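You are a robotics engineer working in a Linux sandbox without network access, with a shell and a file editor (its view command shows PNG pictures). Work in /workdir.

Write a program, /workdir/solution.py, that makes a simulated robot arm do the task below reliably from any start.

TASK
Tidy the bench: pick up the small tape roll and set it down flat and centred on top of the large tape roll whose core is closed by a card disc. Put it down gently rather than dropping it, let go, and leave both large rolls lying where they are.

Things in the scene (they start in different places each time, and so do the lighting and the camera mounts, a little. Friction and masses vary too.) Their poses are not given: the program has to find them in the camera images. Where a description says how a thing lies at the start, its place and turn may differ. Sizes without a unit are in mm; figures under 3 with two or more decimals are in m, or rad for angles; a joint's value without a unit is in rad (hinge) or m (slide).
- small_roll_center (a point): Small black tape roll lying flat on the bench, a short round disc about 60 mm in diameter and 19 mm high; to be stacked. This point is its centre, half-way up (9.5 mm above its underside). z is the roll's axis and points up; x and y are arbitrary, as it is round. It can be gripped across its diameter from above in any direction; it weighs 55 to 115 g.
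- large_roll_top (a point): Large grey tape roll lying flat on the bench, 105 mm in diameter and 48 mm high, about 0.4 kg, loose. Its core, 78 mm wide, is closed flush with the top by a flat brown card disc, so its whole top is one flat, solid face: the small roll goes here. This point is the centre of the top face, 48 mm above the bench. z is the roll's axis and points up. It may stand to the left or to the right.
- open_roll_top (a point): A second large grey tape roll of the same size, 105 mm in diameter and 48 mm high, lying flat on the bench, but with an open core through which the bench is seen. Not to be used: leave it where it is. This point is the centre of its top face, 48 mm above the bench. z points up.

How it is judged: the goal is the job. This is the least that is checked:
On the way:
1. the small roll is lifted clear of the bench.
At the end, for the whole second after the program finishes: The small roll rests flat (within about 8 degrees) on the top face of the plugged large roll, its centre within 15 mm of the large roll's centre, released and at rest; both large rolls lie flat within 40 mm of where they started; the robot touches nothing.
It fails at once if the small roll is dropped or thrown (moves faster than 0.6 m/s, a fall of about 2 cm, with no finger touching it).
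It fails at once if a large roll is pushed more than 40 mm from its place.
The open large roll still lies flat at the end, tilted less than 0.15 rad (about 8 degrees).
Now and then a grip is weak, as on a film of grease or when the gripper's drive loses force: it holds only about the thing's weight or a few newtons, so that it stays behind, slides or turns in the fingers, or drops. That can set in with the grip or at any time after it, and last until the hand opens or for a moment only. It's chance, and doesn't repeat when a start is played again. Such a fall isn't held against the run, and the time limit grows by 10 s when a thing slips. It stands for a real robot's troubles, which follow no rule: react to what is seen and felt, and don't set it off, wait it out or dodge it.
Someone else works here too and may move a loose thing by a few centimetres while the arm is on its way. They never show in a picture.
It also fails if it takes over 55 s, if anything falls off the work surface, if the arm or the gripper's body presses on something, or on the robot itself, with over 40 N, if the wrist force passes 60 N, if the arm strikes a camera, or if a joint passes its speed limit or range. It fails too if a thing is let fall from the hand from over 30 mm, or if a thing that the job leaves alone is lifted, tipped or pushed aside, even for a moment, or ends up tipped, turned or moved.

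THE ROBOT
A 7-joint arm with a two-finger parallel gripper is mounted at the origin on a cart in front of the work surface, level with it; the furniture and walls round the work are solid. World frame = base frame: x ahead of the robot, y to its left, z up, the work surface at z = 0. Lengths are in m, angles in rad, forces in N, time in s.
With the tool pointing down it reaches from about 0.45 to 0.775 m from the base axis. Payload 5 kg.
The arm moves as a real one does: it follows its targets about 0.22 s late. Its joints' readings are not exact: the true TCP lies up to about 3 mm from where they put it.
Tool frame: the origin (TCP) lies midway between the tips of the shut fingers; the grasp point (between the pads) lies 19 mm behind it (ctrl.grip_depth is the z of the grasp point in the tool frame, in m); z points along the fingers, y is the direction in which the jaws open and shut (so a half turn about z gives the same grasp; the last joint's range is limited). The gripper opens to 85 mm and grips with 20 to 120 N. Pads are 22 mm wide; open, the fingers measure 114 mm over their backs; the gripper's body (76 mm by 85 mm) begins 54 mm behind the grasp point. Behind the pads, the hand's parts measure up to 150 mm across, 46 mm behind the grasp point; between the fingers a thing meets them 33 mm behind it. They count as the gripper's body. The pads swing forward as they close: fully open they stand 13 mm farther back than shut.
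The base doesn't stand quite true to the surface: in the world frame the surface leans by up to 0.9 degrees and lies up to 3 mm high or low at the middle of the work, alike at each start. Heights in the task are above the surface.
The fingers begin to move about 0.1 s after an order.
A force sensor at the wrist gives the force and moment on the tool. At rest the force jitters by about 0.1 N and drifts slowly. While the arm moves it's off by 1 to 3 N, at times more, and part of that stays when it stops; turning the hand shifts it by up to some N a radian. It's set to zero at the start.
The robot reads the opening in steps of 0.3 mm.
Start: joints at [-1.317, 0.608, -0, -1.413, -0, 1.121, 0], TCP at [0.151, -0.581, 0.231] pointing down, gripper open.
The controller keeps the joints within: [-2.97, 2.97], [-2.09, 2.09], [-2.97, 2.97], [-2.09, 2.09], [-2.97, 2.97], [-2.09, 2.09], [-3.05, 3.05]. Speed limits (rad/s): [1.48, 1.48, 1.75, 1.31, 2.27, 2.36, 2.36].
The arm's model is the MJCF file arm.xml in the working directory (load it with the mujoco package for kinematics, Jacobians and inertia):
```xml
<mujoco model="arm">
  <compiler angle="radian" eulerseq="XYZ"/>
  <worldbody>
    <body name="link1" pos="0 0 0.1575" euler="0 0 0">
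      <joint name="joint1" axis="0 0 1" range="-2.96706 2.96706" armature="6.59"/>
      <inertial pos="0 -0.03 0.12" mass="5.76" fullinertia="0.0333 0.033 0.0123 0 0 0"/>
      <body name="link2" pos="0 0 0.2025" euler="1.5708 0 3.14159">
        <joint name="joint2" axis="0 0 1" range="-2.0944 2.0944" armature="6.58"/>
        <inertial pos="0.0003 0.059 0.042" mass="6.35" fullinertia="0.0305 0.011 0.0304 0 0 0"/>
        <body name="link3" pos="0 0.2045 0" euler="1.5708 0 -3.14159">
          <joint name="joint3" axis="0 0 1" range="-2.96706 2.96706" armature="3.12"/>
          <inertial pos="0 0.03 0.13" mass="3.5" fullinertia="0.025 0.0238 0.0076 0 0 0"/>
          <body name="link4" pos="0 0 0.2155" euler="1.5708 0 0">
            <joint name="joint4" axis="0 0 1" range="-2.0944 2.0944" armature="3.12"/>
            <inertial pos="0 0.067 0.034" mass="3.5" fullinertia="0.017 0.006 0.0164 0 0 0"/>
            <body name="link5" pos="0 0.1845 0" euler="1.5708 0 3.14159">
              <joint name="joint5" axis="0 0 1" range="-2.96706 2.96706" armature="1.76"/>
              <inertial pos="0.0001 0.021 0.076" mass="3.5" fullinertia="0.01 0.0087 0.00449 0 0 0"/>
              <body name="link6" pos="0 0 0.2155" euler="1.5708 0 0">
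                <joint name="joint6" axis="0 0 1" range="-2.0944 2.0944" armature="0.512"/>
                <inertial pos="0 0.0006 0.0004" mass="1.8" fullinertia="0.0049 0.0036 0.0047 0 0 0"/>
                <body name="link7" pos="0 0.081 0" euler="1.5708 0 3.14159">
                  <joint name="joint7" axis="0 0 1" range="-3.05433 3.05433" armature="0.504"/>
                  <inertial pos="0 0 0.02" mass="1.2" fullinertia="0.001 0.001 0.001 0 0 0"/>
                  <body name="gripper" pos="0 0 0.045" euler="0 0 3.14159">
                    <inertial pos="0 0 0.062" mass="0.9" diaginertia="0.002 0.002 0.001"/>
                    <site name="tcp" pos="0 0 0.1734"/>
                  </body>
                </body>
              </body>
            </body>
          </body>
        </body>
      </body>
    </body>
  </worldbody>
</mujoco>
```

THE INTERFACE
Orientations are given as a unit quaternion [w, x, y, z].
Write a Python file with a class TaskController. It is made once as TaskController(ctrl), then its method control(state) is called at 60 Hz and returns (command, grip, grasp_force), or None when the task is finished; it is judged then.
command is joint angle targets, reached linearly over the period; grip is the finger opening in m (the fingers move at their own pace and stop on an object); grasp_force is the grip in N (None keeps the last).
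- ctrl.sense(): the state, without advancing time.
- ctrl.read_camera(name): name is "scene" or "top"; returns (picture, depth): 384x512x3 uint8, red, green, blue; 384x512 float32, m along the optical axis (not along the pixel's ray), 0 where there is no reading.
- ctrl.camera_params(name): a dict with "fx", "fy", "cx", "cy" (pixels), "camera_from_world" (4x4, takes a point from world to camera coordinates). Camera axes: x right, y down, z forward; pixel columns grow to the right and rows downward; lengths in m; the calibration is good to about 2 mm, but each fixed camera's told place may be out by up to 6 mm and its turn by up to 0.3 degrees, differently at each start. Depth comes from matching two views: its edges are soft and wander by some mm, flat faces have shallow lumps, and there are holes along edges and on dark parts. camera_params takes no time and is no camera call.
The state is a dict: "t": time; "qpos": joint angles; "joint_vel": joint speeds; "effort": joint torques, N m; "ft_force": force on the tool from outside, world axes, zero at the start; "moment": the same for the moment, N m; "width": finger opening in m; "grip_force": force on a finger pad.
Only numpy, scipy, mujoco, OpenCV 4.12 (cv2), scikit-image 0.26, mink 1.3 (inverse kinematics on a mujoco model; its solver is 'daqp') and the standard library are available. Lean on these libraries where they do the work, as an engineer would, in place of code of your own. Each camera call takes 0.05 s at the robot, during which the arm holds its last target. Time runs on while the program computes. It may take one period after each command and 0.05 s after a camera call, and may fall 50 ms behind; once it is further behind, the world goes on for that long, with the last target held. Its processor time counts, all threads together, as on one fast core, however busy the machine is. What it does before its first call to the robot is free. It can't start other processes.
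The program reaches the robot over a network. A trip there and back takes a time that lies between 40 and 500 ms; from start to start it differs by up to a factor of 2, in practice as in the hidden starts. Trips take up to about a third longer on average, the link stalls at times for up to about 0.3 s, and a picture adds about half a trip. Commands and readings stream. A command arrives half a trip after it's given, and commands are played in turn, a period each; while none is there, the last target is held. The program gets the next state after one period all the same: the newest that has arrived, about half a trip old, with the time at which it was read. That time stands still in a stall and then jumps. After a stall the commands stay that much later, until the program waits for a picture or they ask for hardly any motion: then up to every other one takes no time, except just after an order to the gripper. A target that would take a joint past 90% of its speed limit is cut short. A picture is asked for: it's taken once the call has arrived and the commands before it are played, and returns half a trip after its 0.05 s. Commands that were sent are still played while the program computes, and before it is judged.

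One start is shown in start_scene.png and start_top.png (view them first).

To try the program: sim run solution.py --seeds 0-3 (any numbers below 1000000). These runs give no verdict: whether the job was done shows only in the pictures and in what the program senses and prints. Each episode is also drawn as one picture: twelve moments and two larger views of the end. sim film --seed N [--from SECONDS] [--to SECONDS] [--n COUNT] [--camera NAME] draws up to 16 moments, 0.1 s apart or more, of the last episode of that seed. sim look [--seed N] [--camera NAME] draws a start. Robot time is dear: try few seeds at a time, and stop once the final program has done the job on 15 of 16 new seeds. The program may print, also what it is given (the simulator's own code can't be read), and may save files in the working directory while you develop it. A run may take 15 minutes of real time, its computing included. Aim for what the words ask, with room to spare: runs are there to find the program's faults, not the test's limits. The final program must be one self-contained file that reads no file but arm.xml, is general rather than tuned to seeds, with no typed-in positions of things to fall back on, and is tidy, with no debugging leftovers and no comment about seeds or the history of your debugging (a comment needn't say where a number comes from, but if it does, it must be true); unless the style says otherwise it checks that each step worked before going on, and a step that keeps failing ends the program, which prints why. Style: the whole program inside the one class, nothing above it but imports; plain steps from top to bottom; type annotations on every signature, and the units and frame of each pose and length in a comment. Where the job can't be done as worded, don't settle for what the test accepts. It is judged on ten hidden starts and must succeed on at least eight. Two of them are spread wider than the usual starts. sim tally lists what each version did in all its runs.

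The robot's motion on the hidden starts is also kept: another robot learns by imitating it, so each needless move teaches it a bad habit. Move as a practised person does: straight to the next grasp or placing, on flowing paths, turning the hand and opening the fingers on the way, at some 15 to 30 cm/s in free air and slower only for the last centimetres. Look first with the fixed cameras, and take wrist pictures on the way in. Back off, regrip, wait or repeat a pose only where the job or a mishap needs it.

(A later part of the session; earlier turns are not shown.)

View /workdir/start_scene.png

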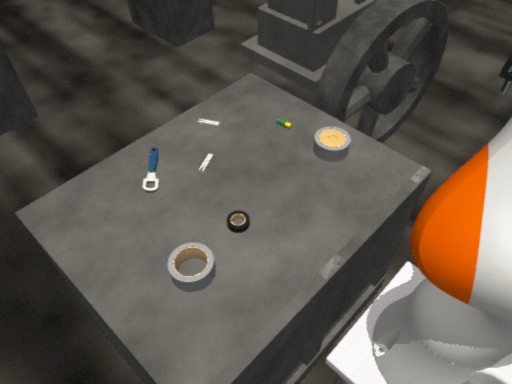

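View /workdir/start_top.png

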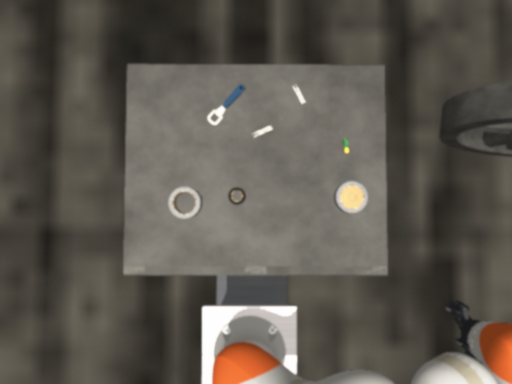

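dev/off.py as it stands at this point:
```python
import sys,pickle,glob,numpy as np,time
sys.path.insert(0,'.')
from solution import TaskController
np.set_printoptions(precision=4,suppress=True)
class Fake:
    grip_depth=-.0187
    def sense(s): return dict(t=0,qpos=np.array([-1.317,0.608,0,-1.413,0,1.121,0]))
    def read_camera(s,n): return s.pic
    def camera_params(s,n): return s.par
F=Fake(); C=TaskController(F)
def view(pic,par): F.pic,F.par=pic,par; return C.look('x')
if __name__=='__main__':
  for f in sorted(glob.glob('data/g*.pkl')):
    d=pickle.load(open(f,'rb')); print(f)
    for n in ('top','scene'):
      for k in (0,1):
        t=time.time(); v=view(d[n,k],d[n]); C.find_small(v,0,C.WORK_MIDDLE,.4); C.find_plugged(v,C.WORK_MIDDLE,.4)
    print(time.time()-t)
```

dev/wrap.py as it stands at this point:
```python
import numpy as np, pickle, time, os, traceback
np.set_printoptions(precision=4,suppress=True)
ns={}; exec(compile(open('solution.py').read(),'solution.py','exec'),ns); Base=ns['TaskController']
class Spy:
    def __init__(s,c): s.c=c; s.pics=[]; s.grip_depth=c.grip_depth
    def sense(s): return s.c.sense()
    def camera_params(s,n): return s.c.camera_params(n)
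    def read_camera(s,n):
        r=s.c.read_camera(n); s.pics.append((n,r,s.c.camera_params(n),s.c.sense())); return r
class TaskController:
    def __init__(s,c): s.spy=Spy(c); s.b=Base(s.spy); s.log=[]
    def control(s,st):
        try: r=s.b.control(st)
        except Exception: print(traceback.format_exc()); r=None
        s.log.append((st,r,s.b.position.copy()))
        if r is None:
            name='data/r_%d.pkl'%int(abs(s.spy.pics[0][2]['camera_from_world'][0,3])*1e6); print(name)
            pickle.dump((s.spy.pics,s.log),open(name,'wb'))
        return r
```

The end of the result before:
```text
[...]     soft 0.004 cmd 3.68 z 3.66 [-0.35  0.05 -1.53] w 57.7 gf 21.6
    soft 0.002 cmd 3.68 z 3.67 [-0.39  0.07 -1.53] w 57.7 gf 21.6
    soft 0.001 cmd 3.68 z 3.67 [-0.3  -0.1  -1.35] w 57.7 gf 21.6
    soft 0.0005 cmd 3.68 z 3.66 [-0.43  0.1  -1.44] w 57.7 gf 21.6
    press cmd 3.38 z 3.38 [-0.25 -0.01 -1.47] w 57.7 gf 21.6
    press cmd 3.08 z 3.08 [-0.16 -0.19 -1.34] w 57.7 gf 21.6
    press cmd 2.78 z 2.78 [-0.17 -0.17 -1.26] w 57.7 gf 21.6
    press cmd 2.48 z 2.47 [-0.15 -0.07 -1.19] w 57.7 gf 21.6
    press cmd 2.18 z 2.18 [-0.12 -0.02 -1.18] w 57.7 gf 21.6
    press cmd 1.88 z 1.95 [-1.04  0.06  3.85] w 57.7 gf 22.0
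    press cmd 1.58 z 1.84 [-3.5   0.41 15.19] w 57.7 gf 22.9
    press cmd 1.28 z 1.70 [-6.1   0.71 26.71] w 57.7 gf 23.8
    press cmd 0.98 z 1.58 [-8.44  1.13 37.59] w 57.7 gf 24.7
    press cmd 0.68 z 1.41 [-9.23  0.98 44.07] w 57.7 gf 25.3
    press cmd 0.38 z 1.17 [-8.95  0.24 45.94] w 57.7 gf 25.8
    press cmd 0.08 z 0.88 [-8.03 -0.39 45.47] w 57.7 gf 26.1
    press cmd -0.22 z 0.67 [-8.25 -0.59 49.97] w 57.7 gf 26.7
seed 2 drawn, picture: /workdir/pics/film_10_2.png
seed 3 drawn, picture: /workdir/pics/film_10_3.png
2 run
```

```bash
cd /workdir; cat > dev/fit.py <<'E'
import sys; sys.path.insert(0,'dev')
from off import *
from scipy.optimize import least_squares
def ax(a,b): return np.array([np.sin(a)*np.cos(b),np.sin(b),np.cos(a)*np.cos(b)])
def res(x,P):
    n=ax(*x[3:]); d=P-x[:3]; h=d@n; r=np.linalg.norm(d-h[:,None]*n,axis=1)
    q=np.c_[abs(r-.0235)-.0055,abs(h)-.0095]
    return np.linalg.norm(np.maximum(q,0),axis=1)+np.minimum(q.max(1),0)
def fit(v,c,floor):
    P=v['points'].copy(); P[...,2]=v['layers'][...,3]
    m=(np.linalg.norm(P-c,axis=2)<.036)&(P[...,2]>floor+.006); P=P[m]
    t=time.time()
    o=[least_squares(res,np.r_[c,a,b],args=(P,),loss='soft_l1',f_scale=.002,x_scale=[.03]*3+[1,1],max_nfev=25) for a,b in((0,0),(.8,0),(-.8,0),(0,.8),(0,-.8))]
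    r=min(o,key=lambda r:r.cost)
    print(len(P),(r.x[:3]-c)*1e3,np.degrees(r.x[3:]),np.array([k.cost/len(P)*1e6 for k in o]),time.time()-t)
for f in sorted(glob.glob('data/g*.pkl')):
    d=pickle.load(open(f,'rb'))
    v=view(d['scene',0],d['scene']); xy=C.find_small(v,0,C.WORK_MIDDLE,.4); fit(v,np.r_[xy,.0095],0)
for f in sorted(glob.glob('data/r*.pkl')):
    pics,log=pickle.load(open(f,'rb'))
    v=view(*pics[3][1:3]); xy=C.find_small(v,.076,np.array([.58,-.2]),.06); fit(v,np.r_[xy,.0855],.05)
E
python3 dev/fit.py | grep -v ^small
```

```text
328 [ 0.4218 -1.4216 -0.6064] [1.5203 1.5179] [1.3128 1.3128 1.3128 1.3128 1.3128] 0.03149604797363281
295 [ 1.1908 -1.1027 -1.075 ] [-3.4477  0.881 ] [1.2159 1.2159 1.2159 1.2158 1.216 ] 0.029359817504882812
300 [ 1.518   0.7453 -1.3793] [-2.0435 -2.4524] [1.4636 1.4638 1.4636 1.4636 1.4637] 0.031829118728637695
330 [ 1.0446  0.3802 -0.2882] [-1.9229 -0.1195] [1.7245 1.7246 1.7248 1.7246 1.7248] 0.028429269790649414
366 [ 1.4408  0.8745 -0.3886] [ 0.2748 -1.8522] [1.3924 1.392  1.392  1.3923 1.3923] 0.029595136642456055
288 [ 3.7563  1.5672 -1.3092] [0.4097 0.2037] [1.5267 1.5267 1.5267 1.5267 1.5267] 0.03742527961730957
326 [0.1708 2.3597 2.0323] [2.6328 0.1702] [4.1135 4.1149 4.1136 4.1149 4.1149] 0.026880979537963867
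285 [-3.2497  4.4194  1.3483] [2.6492 1.6523] [4.1259 4.1259 4.1259 4.1259 4.1259] 0.023662328720092773
```

```bash
cd /workdir; cp solution.py dev/draft.py; cat > solution.py <<'E'
from typing import Any, Callable, Generator, Optional

import cv2
import mink
import mujoco
import numpy as np
from scipy.ndimage import gaussian_filter1d
from scipy.optimize import least_squares
from scipy.spatial import cKDTree
from scipy.spatial.transform import Rotation


class TaskController:
    """Stacks the small tape roll on the large roll whose core is closed by a card disc.

    Lengths are in m, angles in rad, forces in N and times in s.
    Places are in the bench frame: world x and y, and the height above the (slightly leaning) bench.
    A hand pose is [x, y, height, yaw, pitch]: the place of the hold point (where the centre of the
    gripped roll sits), the heading of the jaw axis from world x, and the turn about the jaw axis
    (0 with the fingers straight down).
    Each step is a generator that yields one command per control period.
    """

    Steps = Generator[tuple, None, Any]
    PERIOD = 1 / 60  # s

    # Outer radius, radius of the edge of the brown core, and height of the rolls, m.
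    SMALL_RADIUS, SMALL_CORE, SMALL_HEIGHT = 0.029, 0.020, 0.019
    LARGE_RADIUS, LARGE_CORE, LARGE_HEIGHT = 0.0525, 0.039, 0.048
    STACKED = LARGE_HEIGHT + SMALL_HEIGHT / 2  # height of the small roll's centre when stacked, m

    AREA_MIDDLE = np.array([0.6, 0.0])  # middle of the searched area, world x and y, m
    AREA_HALF = np.array([0.3, 0.45])  # half its size along world x and y, m
    INNER_REACH = 0.45  # paths keep this far from the base axis, m

    HOLD_POINT = 0.0095  # behind the TCP along the tool's z, m
    GRASP_LOOK = 0.058  # hold point above the small roll's centre for the last look at it, m
    PLACE_LOOK = 0.095  # hold point above the bench for the last look at the large roll, m
    TRAVEL = 0.110  # hold point above the bench between the rolls, m
    LEASH = 0.0006  # how far the target may lead the stiff arm when feeling for contact, m

    OPEN, SHUT = 0.085, 0.040  # finger openings, m
    GRIP_FORCE, TOUCH_FORCE = 20.0, 4.0  # N
    FAST, CARRY, SLOW = 0.28, 0.24, 0.12  # m/s
    ACCELERATION = 0.6  # m/s^2
    TILTED = np.radians(10)  # a roll seen to lean more than this is not flat
    CENTRED = 0.008  # largest accepted distance between the stacked rolls' axes, m
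    ATTEMPTS, LAST_ATTEMPT_AT = 5, 44.0  # count, s

    def __init__(self, ctrl: Any) -> None:
        self.ctrl = ctrl
        model = mujoco.MjModel.from_xml_path("arm.xml")
        self.commanded = mink.Configuration(model)
        self.sensed = mink.Configuration(model)
        self.hand_task = mink.FrameTask("tcp", "site", position_cost=10.0, orientation_cost=1.0)
        self.elbow_task = mink.PostureTask(model, cost=np.array([0, 0, 0.05, 0, 0, 0, 0]))
        self.elbow_task.set_target(np.zeros(model.nq))
        self.limits = [mink.ConfigurationLimit(model, min_distance_from_limits=0.03)]

        self.lean = np.zeros(2)  # rise of the bench along world x and y, m per m
        self.shifts = {"top": np.zeros(2), "scene": np.zeros(2)}  # added to each camera's x and y, m
        self.eye = np.linalg.inv(ctrl.camera_params("scene")["camera_from_world"])[:2, 3]  # world x, y, m
        self.plugged: Optional[np.ndarray] = None  # x and y of the plugged roll's axis, m
        self.hollow: Optional[np.ndarray] = None  # x and y of the open roll's axis, m
        self.centre = np.zeros(3)  # the small roll's centre, bench frame, m
        self.axis = np.zeros(3)  # the small roll's upward unit axis, bench frame
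        self.obstacles = np.empty((0, 3))  # points of the things round it, bench frame, m
        self.held_width = 0.0  # finger opening on the small roll, m
        self.held_drop = 0.0  # how far its centre sits below the hold point, m

        self.state = ctrl.sense()
        self.commanded.update(np.array(self.state["qpos"]))
        self.pose = np.zeros(5)  # the commanded hand pose
        self.home = np.zeros(5)  # the hand pose at the start, out of the cameras' way
        self.grip = self.OPEN
        self.steps = self.job()

    def control(self, state: dict) -> Optional[tuple]:
        self.state = state
        try:
            return next(self.steps, None)
        except RuntimeError as reason:
            print(f"Stopped: {reason}.")
            return None

    # ------------------------------------------------------------------ the job

    def job(self) -> Steps:
        self.survey()
        place, turn = self.hand()
        self.pose = np.array([*place, np.arctan2(turn[1, 1], turn[0, 1]), 0.0])
        self.home = self.pose.copy()
        for _ in range(self.ATTEMPTS):
            yield from self.approach()
            if (yield from self.grasp()) and (yield from self.carry()):
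                yield from self.set_down()
            yield from self.let_go()
            yield from self.locate()
            if self.is_stacked():
                print("Done: the small roll lies flat and centred on the plugged roll.")
                return
            if self.state["t"] > self.LAST_ATTEMPT_AT:
                break
        raise RuntimeError("the small roll is not stacked after repeated attempts")

    def survey(self) -> None:
        """With the arm out of the way, finds the bench and all three rolls, using both cameras."""
        for _ in range(3):
            self.shifts = {name: np.zeros(2) for name in self.shifts}
            self.plugged = self.hollow = None
            top, scene = self.look("top"), self.look("scene")
            from_top, from_scene = self.find_plugged(top), self.find_plugged(scene)
            if from_top is None or from_scene is None or np.linalg.norm(from_top - from_scene) > 0.035:
                continue
            # The cameras' mounting errors are independent, so both are brought to their mean.
            self.plugged = (from_top + from_scene) / 2
            self.shifts = {"top": self.plugged - from_top, "scene": self.plugged - from_scene}
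            self.lean = (top["plane"][:2] + scene["plane"][:2]) / 2
            if self.update(scene) or self.update(top):
                return
        raise RuntimeError("the cameras do not show the rolls, or the small one lies inside the open one")

    def locate(self) -> Steps:
        """Finds the rolls again, moving the arm out of the way only if it hides them."""
        if not self.update(self.look("scene")):
            print("The small roll is out of sight: moving aside to look.")
            yield from self.move([[*self.pose[:2], self.home[2], *self.pose[3:]], self.home], self.FAST)
            self.survey()

    def approach(self) -> Steps:
        """Brings the open hand over the small roll and looks again, since things may have been moved."""
        if np.linalg.norm(self.centre[:2] - self.pose[:2]) < 0.05 and self.tilt() < self.TILTED:
            return
        for _ in range(4):
            aimed, goal = self.centre, self.grasp_pose()
            # A finger that points at the camera would hide the roll, so the hand stops short behind it.
            away = self.sight_line(aimed)
            behind = 0.06 * abs(away @ [np.cos(goal[3]), np.sin(goal[3])])
            stop = goal + [*(behind * away), self.GRASP_LOOK, 0, 0]
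            over = [*stop[:2], max(self.TRAVEL, stop[2]) + 0.01, *stop[3:]]
            yield from self.move([over, stop], self.FAST)
            yield from self.locate()
            if np.linalg.norm(self.centre[:2] - self.pose[:2]) < behind + 0.06:
                return
        raise RuntimeError("the small roll does not stay in one place")

    def grasp(self) -> Steps:
        """Lowers the fingers round the small roll and shuts them. Returns whether they hold it."""
        goal = self.grasp_pose()
        if not (yield from self.move([goal + [0, 0, 0.045, 0, 0], goal], self.SLOW, self.is_pressing)):
            print("The fingers met something on the way down.")
            self.pose[2] = self.hand()[0][2] + 0.002
            return False
        yield from self.wait(0.12)
        # The pads swing forward as they squeeze: easing up keeps them from pressing the roll down.
        self.pose[2] += 0.0012
        self.grip = self.SHUT
        deadline = self.state["t"] + 1.6
        while self.state["grip_force"] < self.GRIP_FORCE / 2 and self.state["t"] < deadline:
            yield self.command()
        self.held_width = self.state["width"]
        self.held_drop = self.hand()[0][2] - self.centre[2]
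        if self.state["t"] >= deadline or abs(self.held_width - 2 * self.SMALL_RADIUS) > 0.007:
            print(f"No firm grip: opening {self.held_width:.3f} m, force {self.state['grip_force']:.1f} N.")
            return False
        return True

    def carry(self) -> Steps:
        """Lifts the roll and takes it over the plugged roll, level. Returns whether it is still held."""
        pitch = self.pose[4] - self.tilt_about(self.pose[3])
        facing = self.facing_yaw(self.plugged)
        yaw = np.clip(self.pose[3], facing - 0.3, facing + 0.3)
        route = [[*self.pose[:2], self.TRAVEL, *self.pose[3:]],
                 [*self.plugged, self.TRAVEL, yaw, pitch],
                 [*self.plugged, self.PLACE_LOOK, yaw, pitch]]
        if np.linalg.norm(self.plugged - self.pose[:2]) < 0.03:
            route = route[-1:]
        if not (yield from self.move(route, self.CARRY, self.is_lost)):
            print("The roll slipped out of the fingers.")
            return False
        return True

    def aim(self) -> Steps:
        """Sees the held roll and the plugged roll in one picture, so that the camera's error cancels.

        Returns the held roll's centre relative to the hold point (bench frame, m), None if it is gone.
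        """
        for _ in range(4):
            yield from self.wait(0.2)
            view = self.look("scene")
            plugged, held = self.find_plugged(view), self.find_small(view, view["hand"])
            if self.is_lost() or held is None:
                print("The roll is no longer in the fingers.")
                return None
            self.centre, self.axis = held
            goal = self.pose.copy()
            if plugged is None:
                goal[2] += 0.03
            else:
                self.plugged = plugged
                if np.linalg.norm(plugged - goal[:2]) < 0.025 and abs(self.tilt_about(goal[3])) < self.TILTED:
                    return self.centre - view["hand"]
                goal[:2] = plugged
                if self.tilt() > self.TILTED:
                    print("The roll has turned in the fingers: levelling it.")
                    goal[4] = np.clip(goal[4] - self.tilt_about(goal[3]), -0.9, 0.9)
            yield from self.move([goal], self.CARRY)
        raise RuntimeError("the held roll cannot be lined up level over the plugged roll")

    def set_down(self) -> Steps:
        """Lowers the held roll on to the middle of the plugged roll until the wrist feels it rest."""
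        offset = yield from self.aim()
        if offset is None:
            return
        # The grasp tells the roll's height in the hand best, unless it is seen to have slid or turned.
        drop, margin = self.held_drop, 0.001
        if -offset[2] > drop + 0.002 or abs(self.pose[4]) > self.TILTED:
            drop, margin = max(drop, -offset[2]), 0.004
        goal = np.array([*(self.plugged - offset[:2]), self.STACKED + drop + margin, *self.pose[3:]])
        free_force = self.state["ft_force"][2]
        yield from self.move([goal + [0, 0, 0.015, 0, 0], goal], self.SLOW, self.is_pressing)

        # The target only ever leads the arm by the leash, which bounds the force at any network delay.
        deadline = self.state["t"] + 10.0
        while self.state["ft_force"][2] - free_force < self.TOUCH_FORCE and not self.is_lost():
            height = self.hand()[0][2]
            if height < self.STACKED - 0.005 or self.state["t"] > deadline:
                print("No firm contact was felt under the roll.")
                break
            self.pose[2] = min(self.pose[2], height - self.LEASH)
            yield self.command()
        self.pose[2] = self.hand()[0][2]

    def let_go(self) -> Steps:
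        """Opens the fingers and rises clear of the rolls."""
        self.grip = self.OPEN
        yield from self.wait(0.25)
        clear = [*self.pose[:2], max(self.pose[2], self.TRAVEL + 0.01), *self.pose[3:]]
        yield from self.move([clear], self.CARRY)

    # ------------------------------------------------------------------ checks and choices

    def is_lost(self) -> bool:
        return self.state["width"] < self.held_width - 0.006

    def is_pressing(self) -> bool:
        return self.state["ft_force"][2] > 2 * self.TOUCH_FORCE

    def is_stacked(self) -> bool:
        return bool(np.linalg.norm(self.centre[:2] - self.plugged) < self.CENTRED
                    and abs(self.centre[2] - self.STACKED) < 0.006 and self.tilt() < self.TILTED)

    def tilt(self) -> float:
        """The small roll's angle from lying flat."""
        return float(np.arccos(min(self.axis[2], 1.0)))

    def tilt_about(self, yaw: float) -> float:
        """The pitch that would line the hand up with the small roll's axis at this yaw."""
        return float(np.arctan2(self.axis[:2] @ [np.sin(yaw), -np.cos(yaw)], self.axis[2]))

    def sight_line(self, place: np.ndarray) -> np.ndarray:
        """The level unit direction (world x, y) from the scene camera to a place."""
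        return (place[:2] - self.eye) / np.linalg.norm(place[:2] - self.eye)

    def facing_yaw(self, place: np.ndarray) -> float:
        """The nearest yaw at which the scene camera sees between the fingers at a place."""
        x, y = self.sight_line(place)
        return float(self.pose[3] + (np.arctan2(y, x) - self.pose[3]) % np.pi - np.pi / 2)

    def grasp_pose(self) -> np.ndarray:
        """The hand pose across a level diameter of the small roll that keeps the fingers clear."""
        neutral = np.arctan2(self.centre[1], self.centre[0]) + np.pi / 2  # yaw with the last joint at 0
        yaws = neutral + np.radians(np.arange(-130, 130, 3))
        jaws = np.column_stack([np.cos(yaws), np.sin(yaws)])
        cost = abs(jaws @ self.sight_line(self.centre)) + 0.25 * abs(yaws - self.pose[3])

        # Seen from above, the open fingers lie within 0.020 m of a line 0.110 m long.
        in_the_way = self.obstacles[self.obstacles[:, 2] > self.centre[2] - 0.004, :2]
        if len(in_the_way):
            line = self.centre[:2] + np.linspace(-0.055, 0.055, 12)[:, None, None] * jaws
            room = cKDTree(in_the_way).query(line)[0].min(axis=0) - 0.020
            cost += 100 * np.maximum(0, 0.015 - room)
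        cost += 30 * abs(jaws @ self.axis[:2])

        # A leaning roll is taken with half its tilt, and the other half levels it for setting down.
        yaw = yaws[cost.argmin()]
        return np.array([*self.centre, yaw, self.tilt_about(yaw) / 2])

    # ------------------------------------------------------------------ motion

    def hand(self) -> tuple[np.ndarray, np.ndarray]:
        """The sensed hold point (bench frame, m) and the tool's rotation matrix (world frame)."""
        self.sensed.update(np.array(self.state["qpos"]))
        tcp = self.sensed.get_transform_frame_to_world("tcp", "site")
        turn = tcp.rotation().as_matrix()
        place = tcp.translation() - self.HOLD_POINT * turn[:, 2]
        return place - [0, 0, self.lean @ (place[:2] - self.AREA_MIDDLE)], turn

    def command(self) -> tuple:
        """The joint targets and finger order for the commanded hand pose."""
        turn = Rotation.from_euler("ZXY", [self.pose[3] + np.pi / 2, np.pi, self.pose[4]]).as_matrix()
        place = self.pose[:3] + [0, 0, self.lean @ (self.pose[:2] - self.AREA_MIDDLE)]
        tcp = place + self.HOLD_POINT * turn[:, 2]  # world frame, m
        self.hand_task.set_target(mink.SE3.from_rotation_and_translation(mink.SO3.from_matrix(turn), tcp))
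        for _ in range(2):
            rates = mink.solve_ik(self.commanded, [self.hand_task, self.elbow_task], self.PERIOD, "daqp",
                                  damping=1e-3, limits=self.limits)
            self.commanded.integrate_inplace(rates, self.PERIOD)
        return self.commanded.q.copy(), self.grip, self.GRIP_FORCE

    def wait(self, seconds: float) -> Steps:
        for _ in range(round(seconds / self.PERIOD)):
            yield self.command()

    def plan(self, poses: list) -> tuple[np.ndarray, np.ndarray]:
        """A path of hand poses from the present one with its corners rounded, and the way along it, m."""
        scale = np.array([1, 1, 1, 0.2, 0.5])  # turns count as travel, m per rad
        corners = np.array([self.pose, *poses])
        way = np.append(0, np.cumsum(np.linalg.norm(np.diff(corners, axis=0) * scale, axis=1)))
        marks = np.linspace(0, way[-1], int(way[-1] / 0.001) + 2)
        path = np.column_stack([np.interp(marks, way, column) for column in corners.T])
        reach = np.linalg.norm(path[:, :2], axis=1)
        path[:, :2] *= np.maximum(1, min(self.INNER_REACH, reach[0], reach[-1]) / reach)[:, None]
        blend = min(18, len(path) // 8 + 1)  # in steps of 0.001 m
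        padded = np.pad(path, ((4 * blend, 4 * blend), (0, 0)), "reflect", reflect_type="odd")
        path = gaussian_filter1d(padded, blend, axis=0)[4 * blend:-4 * blend]
        return path, np.append(0, np.cumsum(np.linalg.norm(np.diff(path, axis=0) * scale, axis=1)))

    def move(self, poses: list, speed: float, alarm: Optional[Callable[[], bool]] = None) -> Steps:
        """Flows through the hand poses, or brakes on an alarm. Returns whether there was no alarm."""
        path, way = self.plan(poses)
        done = pace = 0.0  # m, m/s
        alarmed = False
        while done < way[-1]:
            alarmed = alarmed or (alarm is not None and alarm())
            if alarmed:
                pace -= 4 * self.ACCELERATION * self.PERIOD
                if pace <= 0:
                    break
            else:
                braking = np.sqrt(2 * self.ACCELERATION * (way[-1] - done))
                pace = min(pace + self.ACCELERATION * self.PERIOD, speed, braking)
            done += pace * self.PERIOD
            self.pose = np.array([np.interp(done, way, column) for column in path.T])
            yield self.command()
        return not alarmed

    # ------------------------------------------------------------------ vision

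    def look(self, name: str) -> dict:
        """Takes a picture and gives each pixel its place above the bench as that camera sees it."""
        picture, depth = self.ctrl.read_camera(name)
        self.state = self.ctrl.sense()
        view = dict(self.ctrl.camera_params(name), name=name)
        world_from_camera = np.linalg.inv(view["camera_from_world"]).astype(np.float32)
        row, column = np.indices(depth.shape, dtype=np.float32)
        rays = np.dstack([(column - view["cx"]) / view["fx"], (row - view["cy"]) / view["fy"], np.ones_like(row)])
        points = cv2.transform((rays * depth[..., None]).astype(np.float32), world_from_camera[:3])

        terms = np.dstack([points[..., :2] - self.AREA_MIDDLE, np.ones_like(row)])
        in_area = (depth > 0) & (abs(terms[..., :2]) < self.AREA_HALF).all(axis=2)
        sample, z = terms[in_area][::5], points[in_area][::5, 2]
        plane = np.zeros(3)  # rise along world x and y, and world z at the middle of the area (m)
        for band in (0.025, 0.010, 0.005, 0.005):
            near = abs(sample @ plane - z) < band
            plane = np.linalg.lstsq(sample[near], z[near], rcond=None)[0]
        points[..., 2] = np.where(depth > 0, points[..., 2] - terms @ plane, np.nan)

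        view.update(plane=plane, points=points, in_area=in_area, hand=self.hand()[0],
                    layers=np.dstack([picture, points[..., 2]]).astype(np.float32))
        return view

    def update(self, view: dict) -> bool:
        """Takes over what a picture shows of the rolls. Returns whether all three are now known."""
        plugged = self.find_plugged(view)
        hollow = self.find_face(view, self.LARGE_CORE, self.hollow)
        self.plugged = self.plugged if plugged is None else plugged
        self.hollow = self.hollow if hollow is None else hollow
        small = None if self.hollow is None else self.find_small(view)
        if small is None:
            return False
        self.centre, self.axis = small
        if self.tilt() < self.TILTED:
            self.axis = np.array([0.0, 0.0, 1.0])
            resting = np.array([self.SMALL_HEIGHT / 2, self.STACKED])
            self.centre[2] = resting[abs(resting - self.centre[2]).argmin()]

        angles = np.linspace(0, 2 * np.pi, 60)
        rim = np.column_stack([np.cos(angles), np.sin(angles)]) * self.LARGE_RADIUS
        rims = [np.insert(rim + roll, 2, self.LARGE_HEIGHT, axis=1) for roll in (self.plugged, self.hollow)]
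        others = self.loose_points(view)
        self.obstacles = np.vstack([*rims, others[np.linalg.norm(others[:, :2] - self.centre[:2], axis=1) > 0.045]])
        return True

    def rectify(self, view: dict, height: float, middle: np.ndarray, half: np.ndarray,
                cell: float) -> tuple[np.ndarray, np.ndarray]:
        """Projects a picture on a level grid at a height: each cell's x and y, and its colour and seen height."""
        ticks = [m + cell * np.arange(-round(h / cell), round(h / cell) + 1) for m, h in zip(middle, half)]
        grid = np.dstack(np.meshgrid(*ticks, indexing="ij"))
        xy = grid - self.shifts[view["name"]]
        z = (xy - self.AREA_MIDDLE) @ view["plane"][:2] + view["plane"][2] + height
        seen = cv2.transform(np.dstack([xy, z]), view["camera_from_world"][:3])  # camera frame, m
        pixels = seen[..., :2] / seen[..., 2:] * [view["fx"], view["fy"]] + [view["cx"], view["cy"]]
        return grid, cv2.remap(view["layers"], pixels.astype(np.float32), None, cv2.INTER_LINEAR)

    def find_face(self, view: dict, hole: float, last: Optional[np.ndarray]) -> Optional[np.ndarray]:
        """Rough x and y of a large roll's top face with a hole of this radius, near its last place if known."""
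        cell, size = 0.003, 21  # m, cells from the middle of the template to its edge
        middle, half = (self.AREA_MIDDLE, self.AREA_HALF) if last is None else (last, np.full(2, 0.135))
        grid, layers = self.rectify(view, self.LARGE_HEIGHT, middle, half, cell)
        above = layers[..., 3] - self.LARGE_HEIGHT
        evidence = np.select([abs(above) < 0.008, above < 0], [1.0, -1.0])  # hidden cells count for nothing
        radius = np.hypot(*np.mgrid[-size:size + 1, -size:size + 1]) * cell
        face = (radius >= hole) & (radius < self.LARGE_RADIUS)
        rest = (radius < size * cell) & ~face
        score = cv2.filter2D(evidence, -1, face / face.sum() - rest / rest.sum()) / 2
        if last is not None:
            score[np.linalg.norm(grid - last, axis=2) > 0.075] = 0
        best = np.unravel_index(score.argmax(), score.shape)
        return grid[best] if score[best] > 0.35 else None

    def find_core(self, view: dict, top: np.ndarray, radius: float, mix: list) -> Optional[np.ndarray]:
        """Exact x and y of the round edge of a core near a rough top centre; mix weighs red, green and blue."""
        cell = 0.001  # m
        grid, layers = self.rectify(view, top[2], top[:2], np.full(2, radius + 0.02), cell)
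        tone = cv2.GaussianBlur(np.log(layers[..., :3] + 10) @ np.float32(mix), (0, 0), 1.0)
        slopes = np.array(np.gradient(tone))
        slopes /= np.linalg.norm(slopes, axis=0) + 0.02
        slopes[:, layers[..., 3] > top[2] + 0.012] = 0
        size = int(radius / cell) + 5
        offsets = np.mgrid[-size:size + 1, -size:size + 1] * cell
        ring = np.exp(-0.5 * ((np.hypot(*offsets) - radius) / cell) ** 2)
        score = -sum(cv2.filter2D(s, -1, o / radius * ring / ring.sum()) for s, o in zip(slopes, offsets))
        score[np.linalg.norm(grid - top[:2], axis=2) > 0.016] = 0
        best = np.unravel_index(score.argmax(), score.shape)
        return grid[best] if score[best] > 0.25 else None

    def find_plugged(self, view: dict) -> Optional[np.ndarray]:
        """The x and y of the plugged roll: a solid face at its height that is browner inside its core."""
        rough = self.find_face(view, 0.0, self.plugged)
        if rough is None:
            return None
        return self.find_core(view, np.append(rough, self.LARGE_HEIGHT), self.LARGE_CORE, [1, 0, -1])

    def loose_points(self, view: dict) -> np.ndarray:
        """Seen points (bench frame, m) of whatever is neither bench, large roll nor robot."""
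        raised = view["in_area"] & (cv2.medianBlur(np.nan_to_num(view["points"][..., 2]), 3) > 0.006)
        points = view["points"][raised] + [*self.shifts[view["name"]], 0]
        x, y, z = ((points - view["hand"]) @ self.hand()[1]).T  # tool axes, from the hold point
        fingers = (z < 0.010) & (abs(y) > self.state["width"] / 2 - 0.006) & (abs(y) < 0.09) & (abs(x) < 0.025)
        palm = (z < -0.035) & (np.hypot(x, y) < 0.09)
        keep = ~fingers & ~palm & (points[:, 2] < view["hand"][2] + 0.035) & (points[:, 2] < 0.19)
        for roll in (self.plugged, self.hollow):
            beside = np.linalg.norm(points[:, :2] - roll, axis=1) > self.LARGE_RADIUS + 0.008
            keep &= beside | (points[:, 2] > self.LARGE_HEIGHT + 0.007)
        return points[keep]

    def ring_distance(self, ring: np.ndarray, points: np.ndarray) -> np.ndarray:
        """Signed distances (m) of points from a small roll given as [x, y, height, two turns of its axis]."""
        axis = Rotation.from_euler("xy", ring[3:]).as_matrix()[:, 2]
        along = (points - ring[:3]) @ axis
        across = np.linalg.norm(points - ring[:3] - along[:, None] * axis, axis=1)
        wall = 0.011  # m
        beyond = np.array([abs(across - self.SMALL_RADIUS + wall / 2) - wall / 2, abs(along) - self.SMALL_HEIGHT / 2])
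        return np.linalg.norm(np.maximum(beyond, 0), axis=0) + np.minimum(beyond.max(axis=0), 0)

    def find_small(self, view: dict, near: Optional[np.ndarray] = None) -> Optional[tuple[np.ndarray, np.ndarray]]:
        """The small roll's centre (bench frame, m) and upward axis, anywhere or only close to a place."""
        points = self.loose_points(view)
        if near is not None:
            points = points[np.linalg.norm(points - near, axis=1) < 0.05]
        seeds = points[points[:, 2] > 0.012]
        if len(seeds) < 40:
            return None
        tree = cKDTree(seeds)
        densest = seeds[tree.query_ball_point(seeds, 0.045, return_length=True).argmax()]
        guess = seeds[tree.query_ball_point(densest, 0.055)].mean(axis=0) - [0, 0, 0.004]
        points = points[np.linalg.norm(points - guess, axis=1) < 0.042]
        if len(points) < 60:
            return None
        fits = [least_squares(self.ring_distance, [*guess, *turns], args=(points,), loss="cauchy", f_scale=0.002,
                              x_scale=[0.03, 0.03, 0.03, 1, 1], max_nfev=20, ftol=1e-4)
                for turns in ((0, 0), (1, 0), (-1, 0), (0, 1), (0, -1))]
        fit = fits[np.argmin([each.cost for each in fits])]
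        if np.mean(abs(fit.fun) < 0.004) < 0.7:
            return None
        centre, axis = fit.x[:3], Rotation.from_euler("xy", fit.x[3:]).as_matrix()[:, 2]
        axis *= np.sign(axis[2])
        if axis[2] > np.cos(self.TILTED):
            core = self.find_core(view, centre + [0, 0, self.SMALL_HEIGHT / 2], self.SMALL_CORE, [1, 0, 0])
            if core is None:
                return None
            centre[:2] = core
        return centre, axis
E
cat > dev/off.py <<'E'
import sys,pickle,glob,numpy as np,time
sys.path.insert(0,'.')
src=open('solution.py').read()
if '-v' in sys.argv:
    src=src.replace("        return grid[best] if score","        print('      score',grid[best],round(score[best],2))\n        return grid[best] if score").replace("        if np.mean(abs(fit.fun)","        print('      fit',len(points),fit.x,np.mean(abs(fit.fun)<.004))\n        if np.mean(abs(fit.fun)")
ns={}; exec(compile(src,'solution.py','exec'),ns); TaskController=ns['TaskController']
np.set_printoptions(precision=4,suppress=True)
S0=dict(t=0,qpos=np.array([-1.317,0.608,0,-1.413,0,1.121,0]),width=.085)
class Fake:
    def __init__(s,pics): s.pics=list(pics); s.par={p[0]:p[2] for p in pics}; s.st=S0
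    def sense(s): return s.st
    def read_camera(s,n): p=s.pics.pop(0); s.st=p[3]; return p[1]
    def camera_params(s,n): return s.par[n]
if __name__=='__main__':
  for f in sorted(glob.glob('data/g*.pkl')) if 'g' in sys.argv else []:
    d=pickle.load(open(f,'rb')); print(f)
    C=TaskController(Fake([(n,d[n,k],d[n],S0) for k in (0,1) for n in ('top','scene')]))
    t=time.time(); C.survey(); print(C.centre,C.axis,C.plugged,C.hollow,C.lean,len(C.obstacles),time.time()-t)
    print(C.update(C.look('top')),C.centre,C.axis,C.hollow)
    C.pose[3]=np.arctan2(*C.hand()[1][1::-1,1]); print(C.pose,C.grasp_pose(),C.hand()[1].round(2).tolist())
  for f in [a for a in sys.argv if a.endswith('pkl')]:
    pics,log=pickle.load(open(f,'rb')); print(f); F=Fake(pics); C=TaskController(F); C.survey()
    while F.pics:
        v=C.look(F.pics[0][0]); print('t %.2f'%C.state['t'],'hand',v['hand'])
        if C.state['width']<.07: print(' held',C.find_plugged(v),C.find_small(v,v['hand']))
        else: print(' upd',C.update(v),C.centre,C.axis,C.plugged,C.hollow)
E
python3 dev/off.py g data/r*.pkl -v
```

```text
data/g0_27391.pkl
      score [ 0.591 -0.177] 0.82
      score [ 0.595 -0.175] 0.68
      score [ 0.6   -0.174] 0.87
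      score [ 0.603 -0.18 ] 0.77
      score [ 0.596  -0.1715] 0.87
      score [ 0.599  -0.1775] 0.77
      score [0.576 0.222] 0.82
      fit 332 [ 0.5923  0.0881  0.0089 -0.0284  0.0255] 0.9307228915662651
      score [0.5923 0.0891] 0.87
[0.5923 0.0891 0.0095] [0. 0. 1.] [ 0.599  -0.1775] [0.576 0.222] [-0.0085 -0.0002] 770 0.10278916358947754
      score [ 0.593  -0.1775] 0.81
      score [ 0.599  -0.1775] 0.68
      score [0.579 0.219] 0.63
      fit 188 [ 0.5921  0.0887  0.0077 -0.1101  0.0678] 0.9202127659574468
      score [0.5931 0.0897] 0.77
True [0.5931 0.0897 0.0095] [0. 0. 1.] [0.579 0.219]
[ 0.      0.      0.     -2.8878  0.    ] [0.5931 0.0897 0.0095 0.9181 0.    ] [[0.25, -0.97, -0.0], [-0.97, -0.25, 0.0], [-0.0, -0.0, -1.0]]
data/g1_21363.pkl
      score [ 0.579 -0.24 ] 0.85
      score [ 0.578 -0.239] 0.66
      score [ 0.564 -0.234] 0.77
      score [ 0.568 -0.24 ] 0.77
      score [ 0.57   -0.2335] 0.77
      score [ 0.573  -0.2395] 0.77
      score [0.615 0.282] 0.79
      fit 317 [ 0.4605 -0.1297  0.0085 -0.0165 -0.0608] 0.8958990536277602
      score [ 0.4585 -0.1297] 0.86
[ 0.4585 -0.1297  0.0095] [0. 0. 1.] [ 0.573  -0.2395] [0.615 0.282] [-0.0111 -0.001 ] 784 0.10187292098999023
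      score [ 0.573  -0.2395] 0.87
      score [ 0.573  -0.2395] 0.66
      score [0.615 0.276] 0.71
      fit 183 [ 0.4568 -0.1326  0.0065 -0.0821  0.0897] 0.9344262295081968
      score [ 0.4588 -0.1286] 0.75
True [ 0.4588 -0.1286  0.0095] [0. 0. 1.] [0.615 0.276]
[ 0.      0.      0.     -2.8878  0.    ] [ 0.4588 -0.1286  0.0095  0.5994  0.    ] [[0.25, -0.97, -0.0], [-0.97, -0.25, 0.0], [-0.0, -0.0, -1.0]]
data/g2_27105.pkl
      score [ 0.621 -0.147] 0.84
      score [ 0.62  -0.145] 0.69
      score [ 0.618 -0.132] 0.81
      score [ 0.621 -0.137] 0.78
      score [ 0.6205 -0.135 ] 0.81
      score [ 0.6205 -0.141 ] 0.78
      score [0.546 0.201] 0.82
      fit 309 [ 0.5081 -0.0788  0.0081  0.0411 -0.0386] 0.9061488673139159
      score [ 0.5071 -0.0798] 0.87
[ 0.5071 -0.0798  0.0095] [0. 0. 1.] [ 0.6205 -0.141 ] [0.546 0.201] [-0.0089 -0.0069] 719 0.09465575218200684
      score [ 0.6205 -0.144 ] 0.83
      score [ 0.6205 -0.141 ] 0.7
      score [0.546 0.195] 0.55
      fit 191 [ 0.505  -0.0801  0.0088  0.1266  0.0993] 0.8848167539267016
      score [ 0.507  -0.0791] 0.76
True [ 0.507  -0.0791  0.0095] [0. 0. 1.] [0.546 0.195]
[ 0.      0.      0.     -2.8878  0.    ] [ 0.507  -0.0791  0.0095  0.6655  0.    ] [[0.25, -0.97, -0.0], [-0.97, -0.25, 0.0], [-0.0, -0.0, -1.0]]
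data/g3_16403.pkl
      score [ 0.555 -0.189] 0.85
      score [ 0.558 -0.187] 0.66
      score [ 0.549 -0.177] 0.86
      score [ 0.552 -0.183] 0.8
      score [ 0.552 -0.179] 0.86
      score [ 0.555 -0.185] 0.8
      score [0.537 0.204] 0.77
      fit 347 [ 0.5521  0.0026  0.0092  0.0014 -0.0364] 0.8530259365994236
      score [0.5511 0.0026] 0.88
[0.5511 0.0026 0.0095] [0. 0. 1.] [ 0.555 -0.185] [0.537 0.204] [-0.0076  0.0005] 763 0.09881329536437988
      score [ 0.555 -0.188] 0.84
      score [ 0.555 -0.185] 0.66
      score [0.54  0.198] 0.65
      fit 224 [ 0.5488 -0.0002  0.0084  0.0882  0.0113] 0.8571428571428571
      score [0.5508 0.0018] 0.73
True [0.5508 0.0018 0.0095] [0. 0. 1.] [0.54  0.198]
[ 0.      0.      0.     -2.8878  0.    ] [0.5508 0.0018 0.0095 0.8236 0.    ] [[0.25, -0.97, -0.0], [-0.97, -0.25, 0.0], [-0.0, -0.0, -1.0]]
data/g4_24123.pkl
      score [ 0.576 -0.285] 0.83
      score [ 0.579 -0.285] 0.67
      score [ 0.582 -0.279] 0.83
      score [ 0.585 -0.285] 0.77
      score [ 0.579 -0.279] 0.83
      score [ 0.582 -0.285] 0.77
      score [0.585 0.18 ] 0.85
      fit 378 [0.4364 0.0079 0.0092 0.0319 0.0051] 0.9259259259259259
      score [0.4354 0.0069] 0.86
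[0.4354 0.0069 0.0095] [0. 0. 1.] [ 0.582 -0.285] [0.585 0.18 ] [-0.0116 -0.0034] 611 0.11008667945861816
      score [ 0.579 -0.285] 0.86
      score [ 0.582 -0.285] 0.67
      score [0.591 0.174] 0.62
      fit 186 [ 0.4357  0.0083  0.0061 -0.0757 -0.0015] 0.9354838709677419
      score [0.4367 0.0093] 0.76
True [0.4367 0.0093 0.0095] [0. 0. 1.] [0.591 0.174]
[ 0.      0.      0.     -2.8878  0.    ] [0.4367 0.0093 0.0095 0.6322 0.    ] [[0.25, -0.97, -0.0], [-0.97, -0.25, 0.0], [-0.0, -0.0, -1.0]]
data/g5_25153.pkl
      score [0.516 0.138] 0.85
      score [0.519 0.142] 0.62
      score [0.519 0.147] 0.88
      score [0.521 0.143] 0.77
      score [0.517  0.1455] 0.87
      score [0.52   0.1425] 0.77
      score [ 0.558 -0.198] 0.79
      fit 298 [ 0.5549 -0.0629  0.0082 -0.0148  0.002 ] 0.8959731543624161
      score [ 0.5519 -0.0649] 0.86
[ 0.5519 -0.0649  0.0095] [0. 0. 1.] [0.52   0.1425] [ 0.558 -0.198] [-0.0096 -0.0045] 702 0.1087033748626709
      score [0.517  0.1395] 0.85
      score [0.52   0.1425] 0.62
      score [ 0.558 -0.204] 0.58
      fit 222 [ 0.5474 -0.0663  0.0092  0.068  -0.0699] 0.8693693693693694
      score [ 0.5484 -0.0643] 0.75
True [ 0.5484 -0.0643  0.0095] [0. 0. 1.] [ 0.558 -0.204]
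[ 0.      0.      0.     -2.8878  0.    ] [ 0.5484 -0.0643  0.0095  0.7035  0.    ] [[0.25, -0.97, -0.0], [-0.97, -0.25, 0.0], [-0.0, -0.0, -1.0]]
data/r_21363.pkl
      score [ 0.579 -0.24 ] 0.85
      score [ 0.578 -0.239] 0.66
      score [ 0.564 -0.234] 0.77
      score [ 0.568 -0.24 ] 0.77
      score [ 0.57   -0.2335] 0.77
      score [ 0.573  -0.2395] 0.77
      score [0.615 0.282] 0.79
      fit 317 [ 0.4605 -0.1297  0.0085 -0.0165 -0.0608] 0.8958990536277602
      score [ 0.4585 -0.1297] 0.86
t 3.29 hand [ 0.4585 -0.13    0.0716]
      score [ 0.555  -0.1945] 0.18
      score [0.615 0.282] 0.82
      fit 294 [ 0.4594 -0.1298  0.0077 -0.0131 -0.0206] 0.9387755102040817
      score [ 0.4594 -0.1298] 0.86
 upd True [ 0.4594 -0.1298  0.0095] [0. 0. 1.] [ 0.573  -0.2395] [0.615 0.282]
t 6.14 hand [ 0.5674 -0.2345  0.0849]
      score [ 0.567  -0.2305] 0.59
      score [ 0.571  -0.2385] 0.55
      fit 287 [ 0.5635 -0.2306  0.088  -0.0082  0.0444] 0.7491289198606271
      score [ 0.5615 -0.2316] 0.87
 held [ 0.571  -0.2385] (array([ 0.5615, -0.2316,  0.088 ]), array([0.0443, 0.0082, 0.999 ]))
t 10.03 hand [ 0.5718 -0.2381  0.1265]
      score [ 0.57   -0.2335] 0.57
      score [ 0.572  -0.2395] 0.56
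      score [0.615 0.282] 0.8
      fit 256 [ 0.573  -0.24    0.0561 -0.0388 -0.0009] 0.90234375
      score [ 0.571 -0.24 ] 0.85
 upd True [ 0.571  -0.24    0.0575] [0. 0. 1.] [ 0.572  -0.2395] [0.615 0.282]
data/r_27391.pkl
      score [ 0.591 -0.177] 0.82
      score [ 0.595 -0.175] 0.68
      score [ 0.6   -0.174] 0.87
      score [ 0.603 -0.18 ] 0.77
      score [ 0.596  -0.1715] 0.87
      score [ 0.599  -0.1775] 0.77
      score [0.576 0.222] 0.82
      fit 332 [ 0.5923  0.0881  0.0089 -0.0284  0.0255] 0.9307228915662651
      score [0.5923 0.0891] 0.87
t 4.16 hand [0.5914 0.0883 0.0713]
      score [ 0.596  -0.1715] 0.82
      score [ 0.599  -0.1775] 0.78
      score [0.576 0.222] 0.81
      fit 311 [ 0.5929  0.0883  0.0087  0.0155 -0.0125] 0.9067524115755627
      score [0.5929 0.0893] 0.88
 upd True [0.5929 0.0893 0.0095] [0. 0. 1.] [ 0.599  -0.1775] [0.576 0.222]
t 7.53 hand [ 0.5992 -0.1704  0.0846]
      score [ 0.593  -0.1715] 0.57
      score [ 0.597  -0.1765] 0.55
      fit 276 [ 0.6008 -0.1575  0.0868 -0.0824  0.1239] 0.717391304347826
      score [ 0.6038 -0.1615] 0.88
 held [ 0.597  -0.1765] (array([ 0.6038, -0.1615,  0.0868]), array([0.1232, 0.0823, 0.989 ]))
t 11.40 hand [ 0.5978 -0.1756  0.1261]
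      score [ 0.596  -0.1715] 0.68
      score [ 0.599  -0.1775] 0.62
      score [0.576 0.222] 0.82
      fit 252 [ 0.5992 -0.1724  0.0555 -0.0109  0.0282] 0.9246031746031746
      score [ 0.6002 -0.1744] 0.87
 upd True [ 0.6002 -0.1744  0.0575] [0. 0. 1.] [ 0.599  -0.1775] [0.576 0.222]
```

```bash
cd /workdir; sed -i 's/self.centre\[0\]) + np.pi \/ 2  # yaw with/self.centre[0]) - np.pi \/ 2  # yaw with/; s/< 0.004) < 0.7:/< 0.004) < 0.55:/; s/TILTED = np.radians(10)/TILTED = np.radians(12)/' solution.py
cat > dev/wrap.py <<'E'
import numpy as np, pickle, traceback
np.set_printoptions(precision=1,suppress=True)
ns={}; exec(compile(open('solution.py').read(),'solution.py','exec'),ns); Base=ns['TaskController']
class Spy:
    def __init__(s,c): s.c=c; s.pics=[]
    def sense(s): return s.c.sense()
    def camera_params(s,n): return s.c.camera_params(n)
    def read_camera(s,n):
        r=s.c.read_camera(n); s.pics.append((n,r,s.c.camera_params(n),s.c.sense())); return r
class TaskController(Base):
    def __init__(s,c): s.spy=Spy(c); s.log=[]; super().__init__(s.spy)
    def p(s,*a): print('%.2f'%s.state['t'],*a)
    def update(s,v):
        r=super().update(v); s.p('see',r,s.centre*1e3,'tilt %.0f'%np.degrees(s.tilt()),'plug',s.plugged*1e3,'open',s.hollow*1e3); return r
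    def grasp(s):
        r=yield from super().grasp(); s.p('grasp',r,'yaw %.0f pitch %.0f w %.1f drop %.1f'%(*np.degrees(s.pose[3:]),s.held_width*1e3,s.held_drop*1e3)); return r
    def aim(s):
        r=yield from super().aim(); s.p('aim',None if r is None else r*1e3,'tilt %.0f'%np.degrees(s.tilt_about(s.pose[3])),'plug',s.plugged*1e3); return r
    def set_down(s):
        yield from super().set_down(); s.n=len(s.log); s.p('touch: %.1f mm over predicted'%((s.pose[2]-s.STACKED-s.held_drop)*1e3))
    def control(s,st):
        try: r=super().control(st)
        except Exception: print(traceback.format_exc()); r=None
        s.log.append((st,r,s.pose.copy()))
        if r is None:
            name='data/r_%d.pkl'%int(abs(s.spy.pics[0][2]['camera_from_world'][0,3])*1e6)
            print(name,'place peak %.1f'%max(l[0]['ft_force'][2] for l in s.log[getattr(s,'n',60)-60:]),'end offset %.1f'%(1e3*np.linalg.norm(s.centre[:2]-s.plugged)))
            pickle.dump((s.spy.pics,s.log),open(name,'wb'))
        return r
E
rm data/r_*; sim run dev/wrap.py --seeds 2-7
```

```text
seed 2: ran (14.39 s, 0.24 s of it while the program computed)
  peaks (forces smoothed over 0.04 s; joint_speed as a share of its limit): {'wrist_N': 27.02, 'joint_speed': 0.5}; upsets: ['small_roll was moved 19 mm at 3.2 s']
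  printed:
    0.49 see True [551.1   2.6   9.5] tilt 0 plug [ 555. -185.] open [537. 204.]
    4.03 see True [568.5  -7.7   9.5] tilt 0 plug [ 555. -184.] open [540. 204.]
    7.67 grasp True yaw -218 pitch 0 w 58.0 drop 1.9
    9.98 aim [ 5.2 -0.  -3.3] tilt 0 plug [ 555. -184.]
    11.84 touch: 0.2 mm over predicted
    12.95 see True [ 555.1 -185.8   57.5] tilt 0 plug [ 556. -186.] open [540. 204.]
    Done: the small roll lies flat and centred on the plugged roll.
    data/r_16403.pkl place peak 10.8 end offset 0.9
seed 3: ran (11.3 s, 0.25 s of it while the program computed)
  peaks (forces smoothed over 0.04 s; joint_speed as a share of its limit): {'wrist_N': 22.23, 'joint_speed': 0.56}; upsets: ['small_roll was moved 25 mm at 2.4 s']
  printed:
    0.36 see True [507.1 -79.8   9.5] tilt 0 plug [ 620.5 -141. ] open [546. 201.]
    3.56 see True [494.1 -57.5   9.5] tilt 0 plug [ 620.5 -141. ] open [546. 201.]
    4.92 grasp True yaw -143 pitch 0 w 58.0 drop 1.6
    6.74 aim [-1.4  0.3 -3.1] tilt -2 plug [ 621.5 -143. ]
    8.78 touch: -0.2 mm over predicted
    9.88 see True [ 623.1 -144.    57.5] tilt 0 plug [ 621.5 -143. ] open [546. 201.]
    Done: the small roll lies flat and centred on the plugged roll.
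    data/r_27105.pkl place peak 8.8 end offset 1.9
seed 4: ran (11.53 s, 0.13 s of it while the program computed)
  peaks (forces smoothed over 0.04 s; joint_speed as a share of its limit): {'wrist_N': 34.85, 'joint_speed': 0.49}
  printed:
    0.38 see True [435.4   6.9   9.5] tilt 0 plug [ 582. -285.] open [585. 180.]
    3.73 see True [435.2   6.1   9.5] tilt 0 plug [ 582. -285.] open [585. 180.]
    5.13 grasp True yaw -150 pitch 0 w 58.0 drop 1.9
    7.67 aim [-3.9  2.2 -2.6] tilt 2 plug [ 583. -286.]
    9.06 touch: 0.7 mm over predicted
    10.11 see True [ 585.7 -290.3   57.5] tilt 0 plug [ 583. -287.] open [585. 180.]
    Done: the small roll lies flat and centred on the plugged roll.
    data/r_24123.pkl place peak 9.7 end offset 4.3
seed 5: ran (11.76 s, 0.24 s of it while the program computed)
  peaks (forces smoothed over 0.04 s; joint_speed as a share of its limit): {'wrist_N': 19.3, 'joint_speed': 0.37}
  printed:
    0.49 see True [551.9 -64.9   9.5] tilt 0 plug [520.  142.5] open [ 558. -198.]
    3.84 see True [551.9 -65.    9.5] tilt 0 plug [520.  142.5] open [ 558. -198.]
    5.09 grasp True yaw -143 pitch 0 w 58.0 drop 1.6
    7.12 aim [ 3.  -1.2 -2.6] tilt -2 plug [521.  143.5]
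    9.18 touch: -0.4 mm over predicted
    10.36 see True [519.3 146.9  57.5] tilt 0 plug [521.  142.5] open [ 558. -198.]
    Done: the small roll lies flat and centred on the plugged roll.
    data/r_25153.pkl place peak 9.8 end offset 4.7
seed 6: ran (16.87 s, 0.3 s of it while the program computed)
  peaks (forces smoothed over 0.04 s; joint_speed as a share of its limit): {'wrist_N': 26.37, 'joint_speed': 0.44}
  printed:
    0.42 see True [441.7 -49.4   9.5] tilt 0 plug [590.5 236.5] open [ 543. -258.]
    3.77 see True [441.9 -49.    9.5] tilt 0 plug [590.5 236.5] open [ 543. -258.]
    6.84 grasp True yaw -76 pitch 0 w 58.0 drop 1.7
    9.38 aim [ 0.9 -3.7 -3.8] tilt -1 plug [588.5 235.5]
    14.09 touch: 0.3 mm over predicted
    15.42 see True [588.1 238.5  57.5] tilt 0 plug [590.5 236.5] open [ 540. -258.]
    Done: the small roll lies flat and centred on the plugged roll.
    data/r_55475.pkl place peak 9.8 end offset 3.1
seed 7: ran (11.52 s, 0.28 s of it while the program computed)
  peaks (forces smoothed over 0.04 s; joint_speed as a share of its limit): {'wrist_N': 21.74, 'joint_speed': 0.41}
  printed:
    0.35 see True [486.3   9.9   9.5] tilt 0 plug [ 511. -173.] open [567. 213.]
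    3.86 see True [486.8  10.7   9.5] tilt 0 plug [ 511. -174.] open [567. 213.]
    5.13 grasp True yaw -135 pitch 0 w 58.0 drop 1.6
    7.07 aim [ 0.1  1.8 -2.8] tilt -3 plug [ 512. -174.]
    9.01 touch: -0.1 mm over predicted
    10.09 see True [ 511.  -174.7   57.5] tilt 0 plug [ 511. -175.] open [570. 213.]
    Done: the small roll lies flat and centred on the plugged roll.
    data/r_48757.pkl place peak 10.8 end offset 0.3
seed 2 drawn, picture: /workdir/pics/film_16_2.png
seed 3 drawn, picture: /workdir/pics/film_16_3.png
seed 4 drawn, picture: /workdir/pics/film_16_4.png
seed 5 drawn, picture: /workdir/pics/film_16_5.png
seed 6 drawn, picture: /workdir/pics/film_16_6.png
seed 7 drawn, picture: /workdir/pics/film_16_7.png
6 run
```

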